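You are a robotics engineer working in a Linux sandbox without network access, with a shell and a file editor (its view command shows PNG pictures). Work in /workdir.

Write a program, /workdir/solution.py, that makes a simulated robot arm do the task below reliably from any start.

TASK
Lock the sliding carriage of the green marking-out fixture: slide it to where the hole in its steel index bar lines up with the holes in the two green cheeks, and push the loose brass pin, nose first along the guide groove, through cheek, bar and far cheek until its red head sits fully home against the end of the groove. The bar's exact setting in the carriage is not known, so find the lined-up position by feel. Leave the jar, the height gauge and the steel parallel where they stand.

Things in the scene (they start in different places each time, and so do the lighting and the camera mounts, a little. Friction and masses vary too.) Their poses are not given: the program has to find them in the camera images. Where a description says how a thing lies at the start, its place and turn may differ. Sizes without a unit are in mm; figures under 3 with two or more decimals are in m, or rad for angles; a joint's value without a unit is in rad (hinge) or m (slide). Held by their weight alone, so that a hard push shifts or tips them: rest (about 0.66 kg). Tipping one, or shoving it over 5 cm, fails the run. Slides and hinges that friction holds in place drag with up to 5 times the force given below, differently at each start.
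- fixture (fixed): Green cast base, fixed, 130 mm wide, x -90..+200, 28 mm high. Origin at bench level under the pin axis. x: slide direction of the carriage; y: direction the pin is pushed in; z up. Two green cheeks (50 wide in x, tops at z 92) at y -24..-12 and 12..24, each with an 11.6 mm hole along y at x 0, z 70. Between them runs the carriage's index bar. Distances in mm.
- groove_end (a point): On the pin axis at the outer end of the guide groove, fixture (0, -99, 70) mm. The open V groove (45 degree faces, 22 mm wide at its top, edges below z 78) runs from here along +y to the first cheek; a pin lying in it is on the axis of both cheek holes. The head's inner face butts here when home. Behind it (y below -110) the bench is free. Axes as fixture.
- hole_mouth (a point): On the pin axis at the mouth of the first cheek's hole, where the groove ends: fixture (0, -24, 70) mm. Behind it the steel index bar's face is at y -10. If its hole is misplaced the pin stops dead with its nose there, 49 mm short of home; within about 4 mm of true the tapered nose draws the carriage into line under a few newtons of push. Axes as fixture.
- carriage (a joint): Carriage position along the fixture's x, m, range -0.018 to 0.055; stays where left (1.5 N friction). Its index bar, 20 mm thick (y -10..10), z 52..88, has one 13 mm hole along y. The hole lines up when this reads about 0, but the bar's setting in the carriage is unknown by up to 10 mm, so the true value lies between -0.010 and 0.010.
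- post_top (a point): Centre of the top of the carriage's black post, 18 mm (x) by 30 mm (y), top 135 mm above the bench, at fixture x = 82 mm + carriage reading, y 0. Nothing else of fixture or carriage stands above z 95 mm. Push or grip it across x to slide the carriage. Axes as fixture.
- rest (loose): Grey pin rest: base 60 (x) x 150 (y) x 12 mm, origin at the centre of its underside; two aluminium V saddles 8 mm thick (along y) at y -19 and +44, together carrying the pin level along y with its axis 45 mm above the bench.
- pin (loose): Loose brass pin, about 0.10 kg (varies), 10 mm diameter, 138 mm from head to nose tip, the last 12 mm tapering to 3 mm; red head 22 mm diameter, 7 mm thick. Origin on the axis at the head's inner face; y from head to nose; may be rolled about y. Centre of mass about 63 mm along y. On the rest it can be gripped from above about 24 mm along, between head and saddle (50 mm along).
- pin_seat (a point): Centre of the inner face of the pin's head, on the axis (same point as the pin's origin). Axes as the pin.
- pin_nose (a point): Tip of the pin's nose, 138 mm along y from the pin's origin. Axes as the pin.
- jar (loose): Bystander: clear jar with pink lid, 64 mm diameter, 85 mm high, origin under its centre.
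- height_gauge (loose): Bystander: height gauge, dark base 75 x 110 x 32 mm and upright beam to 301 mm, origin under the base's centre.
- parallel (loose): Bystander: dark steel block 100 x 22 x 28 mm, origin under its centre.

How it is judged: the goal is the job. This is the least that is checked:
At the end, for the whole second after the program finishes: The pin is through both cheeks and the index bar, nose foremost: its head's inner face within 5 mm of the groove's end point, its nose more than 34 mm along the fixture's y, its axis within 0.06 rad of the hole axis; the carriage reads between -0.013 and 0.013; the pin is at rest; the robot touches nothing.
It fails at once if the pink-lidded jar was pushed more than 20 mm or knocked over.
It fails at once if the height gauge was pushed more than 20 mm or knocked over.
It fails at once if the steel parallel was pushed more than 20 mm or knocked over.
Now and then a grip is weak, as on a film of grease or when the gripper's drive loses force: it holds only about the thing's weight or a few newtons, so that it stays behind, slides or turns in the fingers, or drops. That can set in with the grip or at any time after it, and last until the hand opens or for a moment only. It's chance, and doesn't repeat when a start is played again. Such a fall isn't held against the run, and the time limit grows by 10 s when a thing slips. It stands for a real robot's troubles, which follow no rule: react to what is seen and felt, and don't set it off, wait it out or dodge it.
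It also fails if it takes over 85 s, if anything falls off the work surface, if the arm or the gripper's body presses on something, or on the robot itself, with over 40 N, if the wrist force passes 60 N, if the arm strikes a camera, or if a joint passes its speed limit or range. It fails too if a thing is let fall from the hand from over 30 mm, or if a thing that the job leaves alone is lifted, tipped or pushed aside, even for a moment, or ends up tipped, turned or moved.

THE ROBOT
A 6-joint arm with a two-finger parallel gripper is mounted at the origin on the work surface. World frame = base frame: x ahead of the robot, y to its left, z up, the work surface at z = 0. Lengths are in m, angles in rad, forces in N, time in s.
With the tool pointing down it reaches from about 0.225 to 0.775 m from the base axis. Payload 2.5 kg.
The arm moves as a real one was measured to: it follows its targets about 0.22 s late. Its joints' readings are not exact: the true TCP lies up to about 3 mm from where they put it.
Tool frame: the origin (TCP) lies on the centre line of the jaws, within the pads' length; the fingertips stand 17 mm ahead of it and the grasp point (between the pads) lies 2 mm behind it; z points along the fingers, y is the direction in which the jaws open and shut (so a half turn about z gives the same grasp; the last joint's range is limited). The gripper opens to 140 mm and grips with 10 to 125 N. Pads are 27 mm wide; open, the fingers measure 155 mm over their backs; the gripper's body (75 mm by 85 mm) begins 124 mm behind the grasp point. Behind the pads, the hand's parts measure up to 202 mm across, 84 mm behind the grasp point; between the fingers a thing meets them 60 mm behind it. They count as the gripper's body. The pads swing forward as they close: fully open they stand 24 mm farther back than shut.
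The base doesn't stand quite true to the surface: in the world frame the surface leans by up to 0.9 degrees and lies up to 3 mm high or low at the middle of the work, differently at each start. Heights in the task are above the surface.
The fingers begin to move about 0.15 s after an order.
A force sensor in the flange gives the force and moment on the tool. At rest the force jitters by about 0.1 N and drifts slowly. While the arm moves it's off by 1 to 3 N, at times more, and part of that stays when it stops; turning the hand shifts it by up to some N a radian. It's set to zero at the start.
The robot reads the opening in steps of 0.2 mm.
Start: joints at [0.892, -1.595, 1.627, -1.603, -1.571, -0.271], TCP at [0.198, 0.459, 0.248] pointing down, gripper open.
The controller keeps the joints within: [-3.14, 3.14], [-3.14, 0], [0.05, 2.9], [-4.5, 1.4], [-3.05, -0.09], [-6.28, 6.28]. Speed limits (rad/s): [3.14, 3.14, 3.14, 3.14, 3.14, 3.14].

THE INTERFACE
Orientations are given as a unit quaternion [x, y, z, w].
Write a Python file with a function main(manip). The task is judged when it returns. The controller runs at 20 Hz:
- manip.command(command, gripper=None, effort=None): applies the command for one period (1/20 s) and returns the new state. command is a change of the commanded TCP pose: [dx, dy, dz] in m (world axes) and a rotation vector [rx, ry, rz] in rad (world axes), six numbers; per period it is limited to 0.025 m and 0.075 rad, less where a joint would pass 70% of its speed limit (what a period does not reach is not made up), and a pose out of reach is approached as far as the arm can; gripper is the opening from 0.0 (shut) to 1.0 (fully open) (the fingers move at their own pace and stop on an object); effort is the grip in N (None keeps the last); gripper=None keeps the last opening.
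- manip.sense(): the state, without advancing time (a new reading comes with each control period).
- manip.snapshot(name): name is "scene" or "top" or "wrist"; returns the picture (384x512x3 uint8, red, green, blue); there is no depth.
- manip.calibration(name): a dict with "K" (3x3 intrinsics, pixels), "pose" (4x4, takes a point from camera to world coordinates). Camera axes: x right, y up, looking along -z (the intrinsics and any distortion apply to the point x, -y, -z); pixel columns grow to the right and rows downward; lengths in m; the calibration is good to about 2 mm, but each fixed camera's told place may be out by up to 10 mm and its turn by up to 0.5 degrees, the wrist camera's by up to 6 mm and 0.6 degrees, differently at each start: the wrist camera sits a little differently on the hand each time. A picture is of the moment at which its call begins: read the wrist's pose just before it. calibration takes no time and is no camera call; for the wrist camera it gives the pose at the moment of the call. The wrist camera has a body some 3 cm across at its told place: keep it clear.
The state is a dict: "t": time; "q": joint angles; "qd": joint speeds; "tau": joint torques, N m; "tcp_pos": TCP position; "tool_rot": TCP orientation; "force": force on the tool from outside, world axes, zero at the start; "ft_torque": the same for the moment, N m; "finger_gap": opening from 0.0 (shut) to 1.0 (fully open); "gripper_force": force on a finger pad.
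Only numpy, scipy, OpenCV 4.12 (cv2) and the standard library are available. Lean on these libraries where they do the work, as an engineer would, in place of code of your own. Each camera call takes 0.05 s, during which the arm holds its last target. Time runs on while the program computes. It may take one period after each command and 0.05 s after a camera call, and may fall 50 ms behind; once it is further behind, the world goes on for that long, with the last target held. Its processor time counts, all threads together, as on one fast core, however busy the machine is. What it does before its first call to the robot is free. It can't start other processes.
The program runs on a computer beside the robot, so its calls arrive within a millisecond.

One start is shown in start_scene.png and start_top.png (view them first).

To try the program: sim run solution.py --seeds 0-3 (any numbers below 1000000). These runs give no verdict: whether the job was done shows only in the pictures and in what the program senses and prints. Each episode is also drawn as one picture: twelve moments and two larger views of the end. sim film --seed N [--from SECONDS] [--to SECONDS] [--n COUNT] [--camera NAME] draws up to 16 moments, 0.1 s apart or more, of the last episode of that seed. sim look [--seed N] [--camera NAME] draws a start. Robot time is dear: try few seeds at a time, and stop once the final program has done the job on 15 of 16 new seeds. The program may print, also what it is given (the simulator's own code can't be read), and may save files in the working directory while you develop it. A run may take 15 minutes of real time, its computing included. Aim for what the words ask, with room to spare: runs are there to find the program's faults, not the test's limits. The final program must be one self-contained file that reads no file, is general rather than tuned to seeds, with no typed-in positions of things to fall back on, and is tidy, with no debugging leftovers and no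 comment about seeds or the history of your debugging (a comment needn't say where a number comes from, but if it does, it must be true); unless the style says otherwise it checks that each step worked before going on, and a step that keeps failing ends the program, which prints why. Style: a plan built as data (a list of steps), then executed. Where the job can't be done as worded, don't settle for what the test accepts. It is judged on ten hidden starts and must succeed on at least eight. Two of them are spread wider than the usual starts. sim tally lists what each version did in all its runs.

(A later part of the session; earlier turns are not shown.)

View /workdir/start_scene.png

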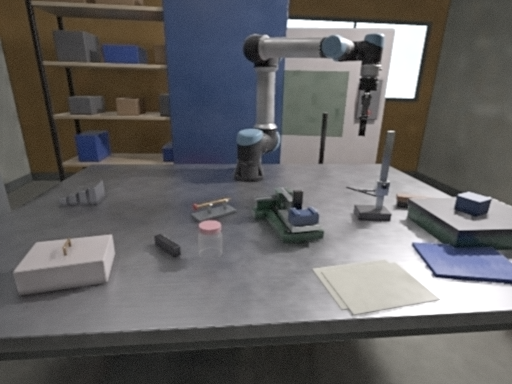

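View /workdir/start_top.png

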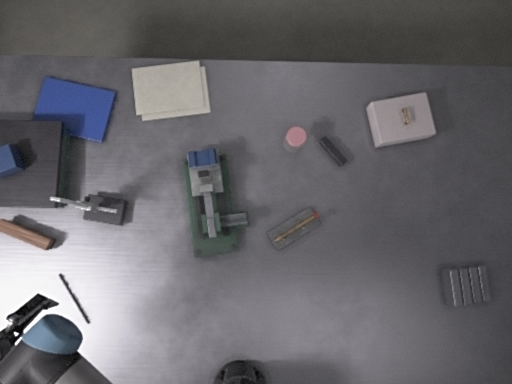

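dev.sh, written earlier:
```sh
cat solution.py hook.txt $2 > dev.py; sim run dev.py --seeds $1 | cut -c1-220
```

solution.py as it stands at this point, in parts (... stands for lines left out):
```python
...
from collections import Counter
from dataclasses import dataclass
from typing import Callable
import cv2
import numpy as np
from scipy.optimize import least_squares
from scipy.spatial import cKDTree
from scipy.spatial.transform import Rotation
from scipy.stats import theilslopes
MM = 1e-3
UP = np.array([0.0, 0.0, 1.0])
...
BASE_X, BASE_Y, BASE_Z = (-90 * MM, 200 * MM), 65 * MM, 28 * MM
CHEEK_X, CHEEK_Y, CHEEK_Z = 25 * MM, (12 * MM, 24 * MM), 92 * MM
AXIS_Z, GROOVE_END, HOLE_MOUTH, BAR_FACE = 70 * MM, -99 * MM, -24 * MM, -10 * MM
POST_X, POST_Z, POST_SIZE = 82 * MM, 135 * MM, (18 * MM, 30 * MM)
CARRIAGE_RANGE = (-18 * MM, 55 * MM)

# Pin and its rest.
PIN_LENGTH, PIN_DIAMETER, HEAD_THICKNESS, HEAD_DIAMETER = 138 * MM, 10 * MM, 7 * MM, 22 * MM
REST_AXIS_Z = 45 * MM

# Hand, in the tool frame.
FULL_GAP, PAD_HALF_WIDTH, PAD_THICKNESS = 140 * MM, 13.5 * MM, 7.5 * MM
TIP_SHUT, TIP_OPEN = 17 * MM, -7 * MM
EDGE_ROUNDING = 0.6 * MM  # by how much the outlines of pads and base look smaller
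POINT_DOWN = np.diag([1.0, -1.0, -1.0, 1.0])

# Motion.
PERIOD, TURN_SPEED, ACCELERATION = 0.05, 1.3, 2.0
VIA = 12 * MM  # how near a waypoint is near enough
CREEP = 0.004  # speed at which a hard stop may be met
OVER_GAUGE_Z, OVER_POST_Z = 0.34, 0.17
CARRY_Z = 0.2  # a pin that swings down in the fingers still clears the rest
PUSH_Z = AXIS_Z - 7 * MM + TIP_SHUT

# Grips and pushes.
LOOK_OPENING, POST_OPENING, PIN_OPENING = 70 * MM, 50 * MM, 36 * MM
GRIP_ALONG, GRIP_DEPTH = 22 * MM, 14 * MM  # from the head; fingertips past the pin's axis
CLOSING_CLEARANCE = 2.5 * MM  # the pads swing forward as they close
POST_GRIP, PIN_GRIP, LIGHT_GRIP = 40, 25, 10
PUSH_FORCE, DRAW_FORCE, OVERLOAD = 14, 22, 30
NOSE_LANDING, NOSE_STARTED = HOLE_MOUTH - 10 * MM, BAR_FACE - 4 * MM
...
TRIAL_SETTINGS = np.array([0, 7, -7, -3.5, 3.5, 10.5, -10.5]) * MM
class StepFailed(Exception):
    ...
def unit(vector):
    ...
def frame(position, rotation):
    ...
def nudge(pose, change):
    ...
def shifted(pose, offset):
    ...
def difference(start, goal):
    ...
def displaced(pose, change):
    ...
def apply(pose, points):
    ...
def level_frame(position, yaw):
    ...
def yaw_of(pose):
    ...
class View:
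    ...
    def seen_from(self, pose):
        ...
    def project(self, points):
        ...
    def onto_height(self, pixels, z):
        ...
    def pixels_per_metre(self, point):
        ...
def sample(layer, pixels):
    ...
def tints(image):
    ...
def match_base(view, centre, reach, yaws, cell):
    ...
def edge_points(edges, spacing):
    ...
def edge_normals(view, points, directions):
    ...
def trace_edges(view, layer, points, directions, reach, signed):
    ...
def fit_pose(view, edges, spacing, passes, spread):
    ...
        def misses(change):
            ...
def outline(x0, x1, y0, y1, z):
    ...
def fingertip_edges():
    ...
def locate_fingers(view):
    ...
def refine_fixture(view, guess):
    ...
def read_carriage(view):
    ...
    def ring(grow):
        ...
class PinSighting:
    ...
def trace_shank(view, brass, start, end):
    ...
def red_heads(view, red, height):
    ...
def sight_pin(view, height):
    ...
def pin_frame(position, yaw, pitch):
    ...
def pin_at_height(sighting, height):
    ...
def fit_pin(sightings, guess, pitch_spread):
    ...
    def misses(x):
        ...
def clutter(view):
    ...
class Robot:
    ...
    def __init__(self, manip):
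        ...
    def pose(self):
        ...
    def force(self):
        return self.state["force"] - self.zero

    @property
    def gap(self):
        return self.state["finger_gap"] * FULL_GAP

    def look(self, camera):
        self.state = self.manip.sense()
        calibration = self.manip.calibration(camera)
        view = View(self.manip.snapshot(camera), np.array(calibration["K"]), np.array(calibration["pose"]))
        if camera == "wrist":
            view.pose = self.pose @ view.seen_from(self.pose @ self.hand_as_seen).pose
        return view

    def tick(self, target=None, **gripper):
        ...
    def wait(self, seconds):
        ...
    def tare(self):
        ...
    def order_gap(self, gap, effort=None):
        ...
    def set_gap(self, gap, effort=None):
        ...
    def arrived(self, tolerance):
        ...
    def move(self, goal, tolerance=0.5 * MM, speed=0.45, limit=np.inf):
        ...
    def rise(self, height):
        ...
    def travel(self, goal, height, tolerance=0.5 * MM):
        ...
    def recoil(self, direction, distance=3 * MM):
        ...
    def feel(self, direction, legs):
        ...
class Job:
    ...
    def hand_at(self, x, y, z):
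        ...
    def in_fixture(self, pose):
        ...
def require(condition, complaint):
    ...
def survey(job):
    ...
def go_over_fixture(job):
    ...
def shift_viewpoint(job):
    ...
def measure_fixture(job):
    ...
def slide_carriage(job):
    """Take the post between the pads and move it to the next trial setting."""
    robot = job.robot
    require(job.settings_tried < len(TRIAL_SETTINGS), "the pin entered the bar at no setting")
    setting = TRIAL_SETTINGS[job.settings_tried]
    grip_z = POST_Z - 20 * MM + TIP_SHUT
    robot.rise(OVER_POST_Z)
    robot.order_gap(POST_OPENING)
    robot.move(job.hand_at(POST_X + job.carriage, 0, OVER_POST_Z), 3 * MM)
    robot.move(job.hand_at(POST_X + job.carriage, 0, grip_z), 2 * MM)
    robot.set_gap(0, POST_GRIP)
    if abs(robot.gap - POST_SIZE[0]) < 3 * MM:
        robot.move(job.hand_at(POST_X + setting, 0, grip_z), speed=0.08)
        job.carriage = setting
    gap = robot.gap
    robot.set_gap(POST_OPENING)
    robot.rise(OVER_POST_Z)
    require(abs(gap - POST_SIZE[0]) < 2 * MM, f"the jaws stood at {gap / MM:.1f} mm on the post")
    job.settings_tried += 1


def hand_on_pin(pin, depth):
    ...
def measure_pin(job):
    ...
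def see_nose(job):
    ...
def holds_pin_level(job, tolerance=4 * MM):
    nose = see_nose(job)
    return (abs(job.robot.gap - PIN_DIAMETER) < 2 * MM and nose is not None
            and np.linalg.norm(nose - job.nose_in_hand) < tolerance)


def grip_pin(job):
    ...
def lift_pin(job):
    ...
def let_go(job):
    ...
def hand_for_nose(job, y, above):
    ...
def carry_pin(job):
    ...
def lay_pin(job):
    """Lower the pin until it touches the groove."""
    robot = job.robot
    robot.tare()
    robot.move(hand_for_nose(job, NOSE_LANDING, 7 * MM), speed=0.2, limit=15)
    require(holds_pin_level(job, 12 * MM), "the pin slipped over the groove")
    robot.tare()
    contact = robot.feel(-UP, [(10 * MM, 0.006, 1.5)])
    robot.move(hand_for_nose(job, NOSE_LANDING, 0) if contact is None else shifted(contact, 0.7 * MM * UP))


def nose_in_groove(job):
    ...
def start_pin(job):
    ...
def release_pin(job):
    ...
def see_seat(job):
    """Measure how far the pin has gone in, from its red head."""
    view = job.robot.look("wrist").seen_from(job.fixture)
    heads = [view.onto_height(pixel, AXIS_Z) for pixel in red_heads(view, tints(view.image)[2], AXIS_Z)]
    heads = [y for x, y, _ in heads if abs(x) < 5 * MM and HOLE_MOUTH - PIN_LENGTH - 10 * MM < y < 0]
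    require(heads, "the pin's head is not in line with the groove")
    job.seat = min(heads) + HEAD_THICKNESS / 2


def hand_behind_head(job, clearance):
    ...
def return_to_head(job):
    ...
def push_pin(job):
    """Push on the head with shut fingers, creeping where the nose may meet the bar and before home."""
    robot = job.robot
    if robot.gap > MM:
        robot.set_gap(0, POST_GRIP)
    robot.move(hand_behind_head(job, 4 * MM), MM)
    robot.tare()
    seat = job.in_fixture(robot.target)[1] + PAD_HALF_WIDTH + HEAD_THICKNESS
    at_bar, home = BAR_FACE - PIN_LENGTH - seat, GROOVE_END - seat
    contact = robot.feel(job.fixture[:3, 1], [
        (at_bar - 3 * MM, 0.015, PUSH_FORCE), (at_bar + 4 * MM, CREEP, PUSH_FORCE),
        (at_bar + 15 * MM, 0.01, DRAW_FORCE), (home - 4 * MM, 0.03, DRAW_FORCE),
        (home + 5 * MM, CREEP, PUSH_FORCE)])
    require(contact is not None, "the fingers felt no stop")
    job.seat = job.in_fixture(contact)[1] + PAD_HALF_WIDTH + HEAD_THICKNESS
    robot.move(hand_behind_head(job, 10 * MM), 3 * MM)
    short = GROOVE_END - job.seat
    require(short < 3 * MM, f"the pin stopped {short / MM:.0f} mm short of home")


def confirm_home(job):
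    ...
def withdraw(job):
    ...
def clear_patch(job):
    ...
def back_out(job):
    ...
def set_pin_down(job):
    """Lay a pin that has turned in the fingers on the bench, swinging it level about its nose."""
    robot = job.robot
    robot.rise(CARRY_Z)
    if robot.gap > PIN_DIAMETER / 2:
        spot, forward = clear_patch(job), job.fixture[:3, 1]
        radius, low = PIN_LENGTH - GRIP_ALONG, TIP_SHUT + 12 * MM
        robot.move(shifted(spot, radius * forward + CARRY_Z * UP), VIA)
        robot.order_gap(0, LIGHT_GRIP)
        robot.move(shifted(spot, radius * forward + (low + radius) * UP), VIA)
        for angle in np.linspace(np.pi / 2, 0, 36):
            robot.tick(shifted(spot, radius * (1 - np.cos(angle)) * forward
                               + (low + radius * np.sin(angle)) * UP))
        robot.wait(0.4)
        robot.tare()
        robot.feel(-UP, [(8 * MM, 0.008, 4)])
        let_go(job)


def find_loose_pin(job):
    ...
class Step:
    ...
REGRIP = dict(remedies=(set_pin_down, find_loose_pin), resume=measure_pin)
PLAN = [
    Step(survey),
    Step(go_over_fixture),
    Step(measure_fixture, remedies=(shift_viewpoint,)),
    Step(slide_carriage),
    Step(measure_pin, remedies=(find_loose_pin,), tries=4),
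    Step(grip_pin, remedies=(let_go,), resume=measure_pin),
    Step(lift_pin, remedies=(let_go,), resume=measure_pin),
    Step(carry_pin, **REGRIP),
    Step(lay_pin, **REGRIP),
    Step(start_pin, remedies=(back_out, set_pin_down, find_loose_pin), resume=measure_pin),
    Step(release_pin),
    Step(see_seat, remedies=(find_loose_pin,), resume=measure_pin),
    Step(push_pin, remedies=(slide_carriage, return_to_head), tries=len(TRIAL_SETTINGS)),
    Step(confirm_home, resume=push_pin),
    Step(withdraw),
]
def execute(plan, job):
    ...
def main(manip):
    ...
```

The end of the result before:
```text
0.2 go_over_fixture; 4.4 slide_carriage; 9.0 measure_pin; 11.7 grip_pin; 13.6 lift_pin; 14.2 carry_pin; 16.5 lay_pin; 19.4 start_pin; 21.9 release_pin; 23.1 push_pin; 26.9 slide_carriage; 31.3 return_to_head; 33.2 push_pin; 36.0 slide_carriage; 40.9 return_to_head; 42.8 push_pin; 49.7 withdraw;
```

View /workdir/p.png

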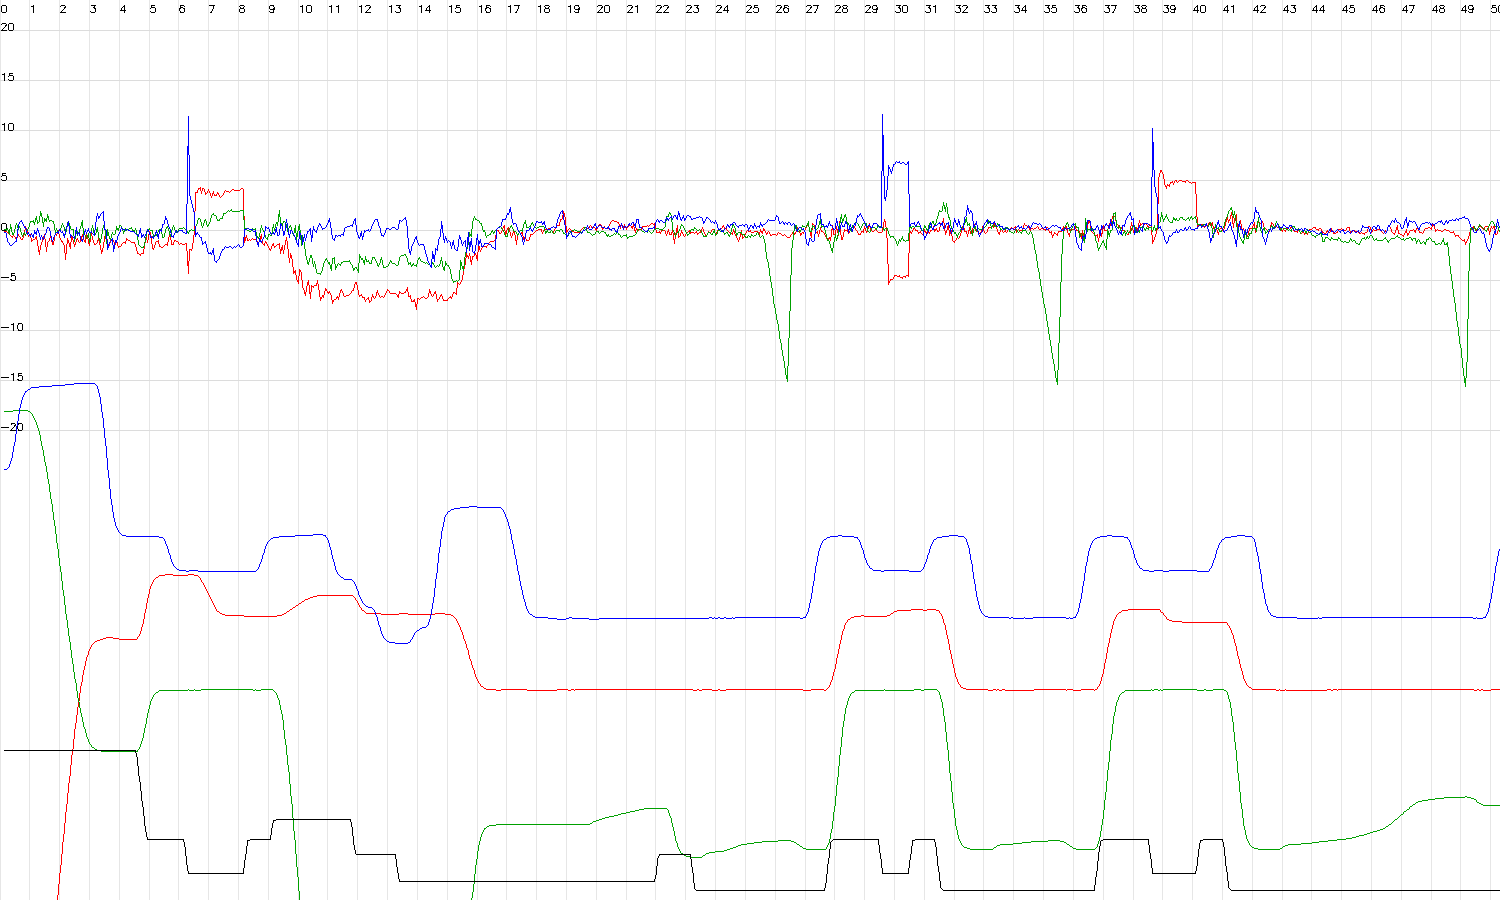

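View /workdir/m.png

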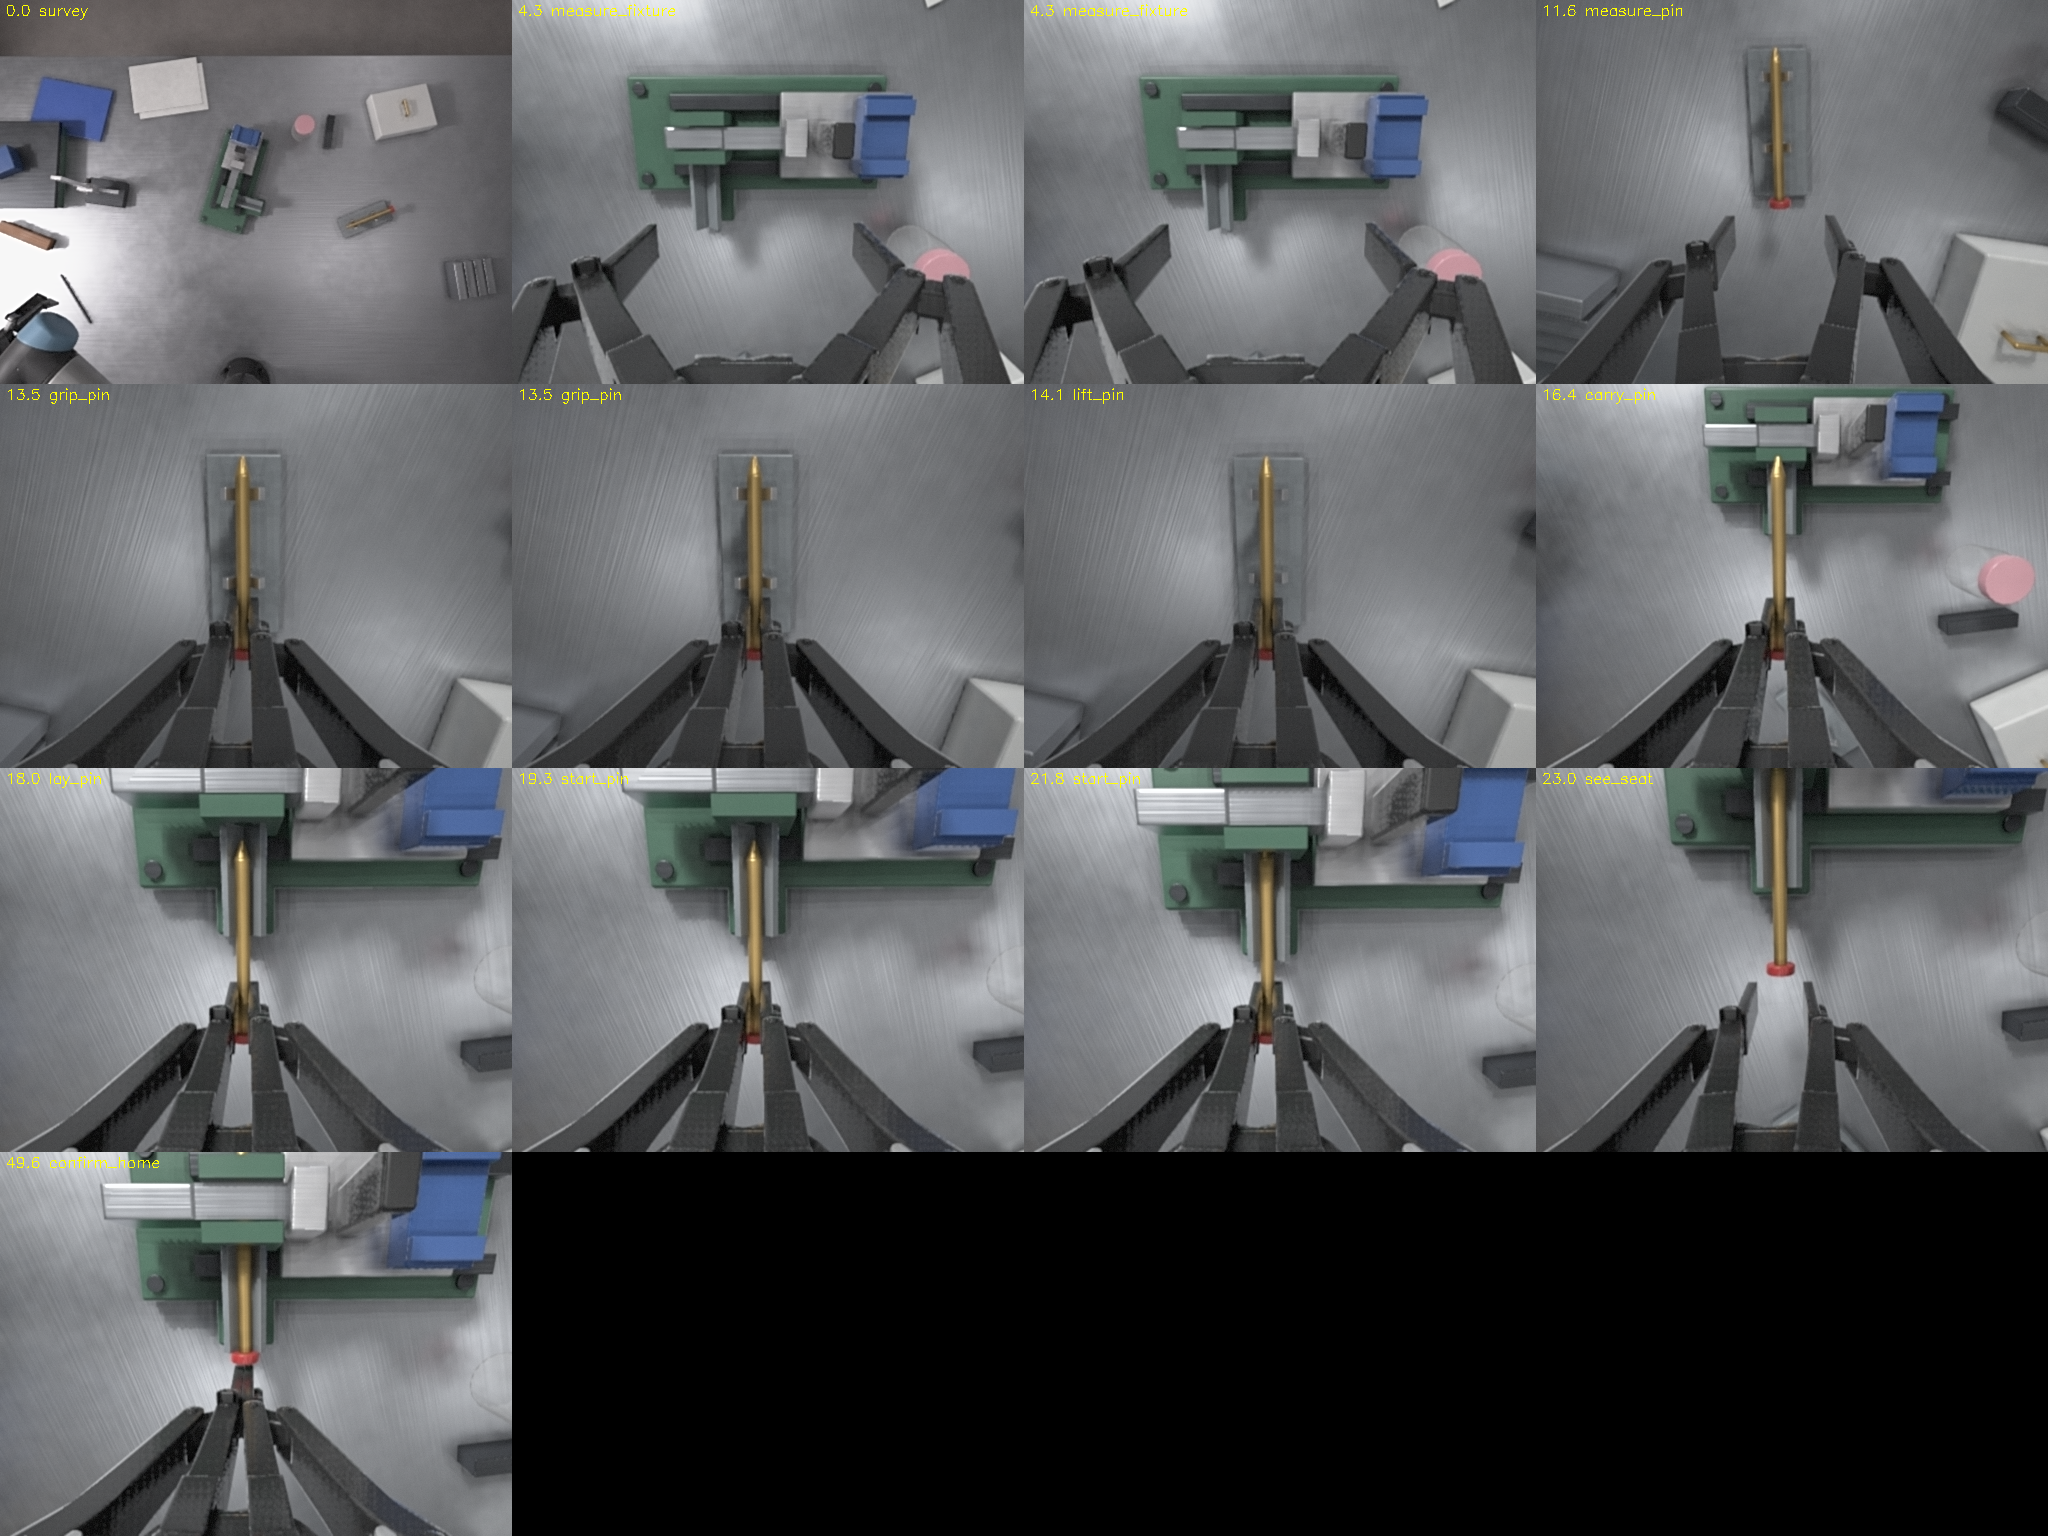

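```bash
cd /workdir; python3 - <<'E'
s=open('solution.py').read()
def rep(a,b):
    global s
    assert s.count(a)==1,(a,s.count(a)); s=s.replace(a,b)
rep("CREEP = 0.004  # speed at which a hard stop may be met","CREEP = 0.008  # speed at which the pin may meet a hard stop")
rep("POINT_DOWN = np","PAD_SQUEEZE = 2 * MM  # by how much the gap reads small on a gripped thing\nPOINT_DOWN = np")
rep('''    def look(self''','''    def grips(self, width):
        return abs(self.gap + PAD_SQUEEZE - width) < 2.5 * MM

    def look(self''')
rep('''    if abs(robot.gap - POST_SIZE[0]) < 3 * MM:''','''    if robot.grips(POST_SIZE[0]):''')
rep('''    gap = robot.gap
''','''    held = robot.grips(POST_SIZE[0])
''')
rep('''require(abs(gap - POST_SIZE[0]) < 2 * MM, f"the jaws stood at {gap / MM:.1f} mm on the post")''','''require(held, "the jaws did not hold the post")''')
rep('''    return (abs(job.robot.gap - PIN_DIAMETER) < 2 * MM and nose is not None
''','''    return (job.robot.grips(PIN_DIAMETER) and nose is not None
''')
rep("NOSE_LANDING, 7 * MM)","NOSE_LANDING, 10 * MM)")
rep("[(10 * MM, 0.006, 1.5)]","[(14 * MM, CREEP, 1.5)]")
rep("min(heads) + HEAD_THICKNESS / 2","min(heads) + HEAD_SEEN_BACK")
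rep("REST_AXIS_Z = 45 * MM","HEAD_SEEN_BACK = 5 * MM  # from the head's inner face to the middle of the red seen from the wrist\nREST_AXIS_Z = 45 * MM")
rep("(at_bar - 3 * MM, 0.015, PUSH_FORCE), (at_bar + 4 * MM","(at_bar - 2 * MM, 0.015, PUSH_FORCE), (at_bar + 5 * MM")
rep("(at_bar + 15 * MM, 0.01, DRAW_FORCE), (home - 4 * MM","(at_bar + 16 * MM, 0.012, DRAW_FORCE), (home - 3 * MM")
rep("(home + 5 * MM, CREEP","(home + 7 * MM, CREEP")
rep("if robot.gap > PIN_DIAMETER / 2:","if robot.gap > 2 * MM:")
open('solution.py','w').write(s)
E
sh dev.sh 1-6
```

```text
seed 1: ran (37.8 s, 0.05 s of it while the program computed)
  peaks (forces smoothed over 0.04 s; joint_speed as a share of its limit): {'wrist_N': 15.93, 'joint_speed': 0.42}
  printed:
    4.0 measure_fixture [579.9 184.8   3.5] yaw 16.0 c 24.3 cam [-2.6 -4.  -0.4]
    11.8 measure_pin [ 487.4 -447.4   47.3] yaw 67.5 pitch 0.0
    13.7 grip_pin nose [116.4   0.3   3.1] gap 8.1 nose [116.4   0.3   3.1] gap 8.1
    14.3 lift_pin nose [116.4   0.7   3.1] gap 8.1
    17.1 carry_pin nose [115.9   0.8   3.1] gap 8.1
         feel lay_pin 9.9 peak(tool) [ 0.1 -2.2 -2.9] [  -0.1 -150.5   73.1]
    21.0 lay_pin nose [116.2   1.7   3.1] gap 8.1
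         feel start_pin None peak(tool) [0.9 0.  0.2] 
    23.5 start_pin ng -34.2 ng -22.0
    24.7 see_seat seat -151.4
         feel push_pin 57.0 peak(tool) [-16.7  -0.6   1. ] [   0.  -118.9   80.3]
    30.6 push_pin seat -98.4
    30.6 FAIL confirm_home: the head is not seen at the groove's end
         feel push_pin 25.7 peak(tool) [-16.6  -0.1   0.9] [   0.  -118.9   80.3]
    33.5 push_pin seat -98.4
    33.5 FAIL confirm_home: the head is not seen at the groove's end
         feel push_pin 25.7 peak(tool) [-16.4  -0.2   1.1] [   0.  -118.9   80.3]
    36.5 push_pin seat -98.4
    36.5 FAIL confirm_home: the head is not seen at the groove's end
    Gave up at confirm_home: the head is not seen at the groove's end
    d/r_92981.pkl
seed 2: ran (30.9 s, 0.05 s of it while the program computed)
  peaks (forces smoothed over 0.04 s; joint_speed as a share of its limit): {'wrist_N': 17.19, 'joint_speed': 0.49}
  printed:
    4.2 measure_fixture [532.3  69.1  -0.4] yaw -13.3 c 38.3 cam [-4.7  1.8  1. ]
    11.3 measure_pin [ 589.7 -331.4   44.7] yaw 122.4 pitch -0.0
    13.3 grip_pin nose [115.9  -0.4   3.1] gap 8.1 nose [115.9  -0.4   3.1] gap 8.1
    13.9 lift_pin nose [115.8  -0.4   3.1] gap 8.1
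    16.1 carry_pin nose [116.2  -0.4   3.1] gap 8.1
         feel lay_pin 3.9 peak(tool) [-0.2 -1.4 -2.5] [  -0.1 -150.    79.1]
    19.1 lay_pin nose [116.2  -0.4   3.1] gap 8.1
         feel start_pin None peak(tool) [-1.3 -0.1 -0. ] 
    21.6 start_pin ng -33.3 ng -21.3
    22.9 see_seat seat -153.6
         feel push_pin 59.4 peak(tool) [-17.5   0.    1.9] [   0.1 -118.7   80.1]
    28.9 push_pin seat -98.2
    28.9 confirm_home seat -99.8
    The pin is home and the carriage is locked.
    d/r_48688.pkl
seed 3: ran (30.75 s, 0.05 s of it while the program computed)
  peaks (forces smoothed over 0.04 s; joint_speed as a share of its limit): {'wrist_N': 16.77, 'joint_speed': 0.46}
  printed:
    3.9 measure_fixture [415.3 116.3  -4.9] yaw 2.9 c 22.8 cam [-0.4  0.3 -2.5]
    11.0 measure_pin [ 383.4 -339.1   40.5] yaw 89.9 pitch -0.0
    13.0 grip_pin nose [116.3   0.5   3.1] gap 8.1 nose [116.1   0.5   3.1] gap 8.1
    13.6 lift_pin nose [116.    0.5   3.1] gap 8.1
    15.8 carry_pin nose [116.4   0.2   3.1] gap 8.1
         feel lay_pin 5.8 peak(tool) [ 0.1  1.4 -2. ] [   0.1 -150.2   77.3]
    19.1 lay_pin nose [116.6   0.4   3.1] gap 8.1
         feel start_pin None peak(tool) [ 0.1  0.8 -0.2] 
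    21.6 start_pin ng -33.1 ng -21.2
    22.8 see_seat seat -153.2
         feel push_pin 58.8 peak(tool) [-18.7  -0.3   2.8] [   0.  -118.9   80.2]
    28.7 push_pin seat -98.4
    28.7 confirm_home seat -99.2
    The pin is home and the carriage is locked.
    d/r_29386.pkl
seed 4: ran (30.55 s, 0.05 s of it while the program computed)
  peaks (forces smoothed over 0.04 s; joint_speed as a share of its limit): {'wrist_N': 18.63, 'joint_speed': 0.41}
  printed:
    3.8 measure_fixture [481.2 216.1   2. ] yaw -13.6 c 38.3 cam [0.1 0.4 5. ]
    11.2 measure_pin [ 561.  -267.    49.5] yaw 107.4 pitch 0.0
    13.2 grip_pin nose [116.1   0.2   3.1] gap 8.1 nose [116.1   0.2   3.1] gap 8.1
    13.8 lift_pin nose [114.2   0.2   3.1] gap 7.9
    16.1 carry_pin nose [115.5   0.1   3.1] gap 7.9
         feel lay_pin 3.1 peak(tool) [-1.5 -0.6 -2.2] [   0.  -150.1   80. ]
    19.1 lay_pin nose [115.    0.    3.1] gap 7.9
         feel start_pin None peak(tool) [-0.5 -0.7 -0.8] 
    21.6 start_pin ng -34.1 ng -20.9
    22.8 see_seat seat -151.6
         feel push_pin 56.9 peak(tool) [-18.6  -1.9  -6.7] [   0.3 -119.2   80.1]
    28.6 push_pin seat -98.7
    28.6 confirm_home seat -98.6
    The pin is home and the carriage is locked.
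    d/r_27692.pkl
seed 5: ran (31.85 s, 0.05 s of it while the program computed)
  peaks (forces smoothed over 0.04 s; joint_speed as a share of its limit): {'wrist_N': 15.08, 'joint_speed': 0.33}
  printed:
    4.3 measure_fixture [603.1  98.9  -0. ] yaw -7.1 c 24.3 cam [4.  1.7 2.8]
    11.8 measure_pin [ 473.1 -456.5   41.1] yaw 99.0 pitch 0.0
    13.8 grip_pin nose [116.   -0.    3.1] gap 8.1 nose [116.   -0.    3.1] gap 8.1
    14.3 lift_pin nose [115.8   0.3   3.1] gap 8.1
    16.9 carry_pin nose [116.    0.4   3.1] gap 8.1
         feel lay_pin 5.9 peak(tool) [ 0.   0.7 -3.5] [   0.  -150.1   77.2]
    20.2 lay_pin nose [116.1   0.2   3.1] gap 8.1
         feel start_pin None peak(tool) [-0.8  0.6 -0.3] 
    22.8 start_pin ng -34.1 ng -20.7
    23.9 see_seat seat -152.8
         feel push_pin 58.3 peak(tool) [-16.2  -1.1  -0.1] [   0.1 -119.    80.1]
    29.9 push_pin seat -98.5
    29.9 confirm_home seat -99.4
    The pin is home and the carriage is locked.
    d/r_52869.pkl
seed 6: ran (31.75 s, 0.05 s of it while the program computed)
  peaks (forces smoothed over 0.04 s; joint_speed as a share of its limit): {'wrist_N': 15.35, 'joint_speed': 0.39}
  printed:
    4.0 measure_fixture [501.3 104.6  -0.5] yaw -4.2 c 51.3 cam [-0.9  2.2 -4.2]
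    11.8 measure_pin [ 449.6 -384.6   48.1] yaw 86.4 pitch 0.0
    13.8 grip_pin nose [116.9   0.4   3.2] gap 8.2 nose [116.9   0.5   3.2] gap 8.2
    14.4 lift_pin nose [116.6   0.3   3.2] gap 8.2
    16.7 carry_pin nose [117.2   0.3   3.2] gap 8.2
         feel lay_pin 6.1 peak(tool) [-0.2  2.  -2.5] [   0.3 -151.    77. ]
    20.1 lay_pin nose [118.    0.3   3.2] gap 8.2
         feel start_pin None peak(tool) [-1.6  0.3  0.8] 
    22.6 start_pin ng -32.6 ng -20.2
    23.8 see_seat seat -154.4
         feel push_pin 60.1 peak(tool) [-16.5  -0.5   0.9] [   0.1 -118.8   80.2]
    29.8 push_pin seat -98.3
    29.8 confirm_home seat -99.6
    The pin is home and the carriage is locked.
    d/r_61970.pkl
seed 1 drawn, picture: /workdir/pics/film_19_1.png
seed 2 drawn, picture: /workdir/pics/film_19_2.png
seed 3 drawn, picture: /workdir/pics/film_19_3.png
seed 4 drawn, picture: /workdir/pics/film_19_4.png
seed 5 drawn, picture: /workdir/pics/film_19_5.png
seed 6 drawn, picture: /workdir/pics/film_19_6.png
6 run
```

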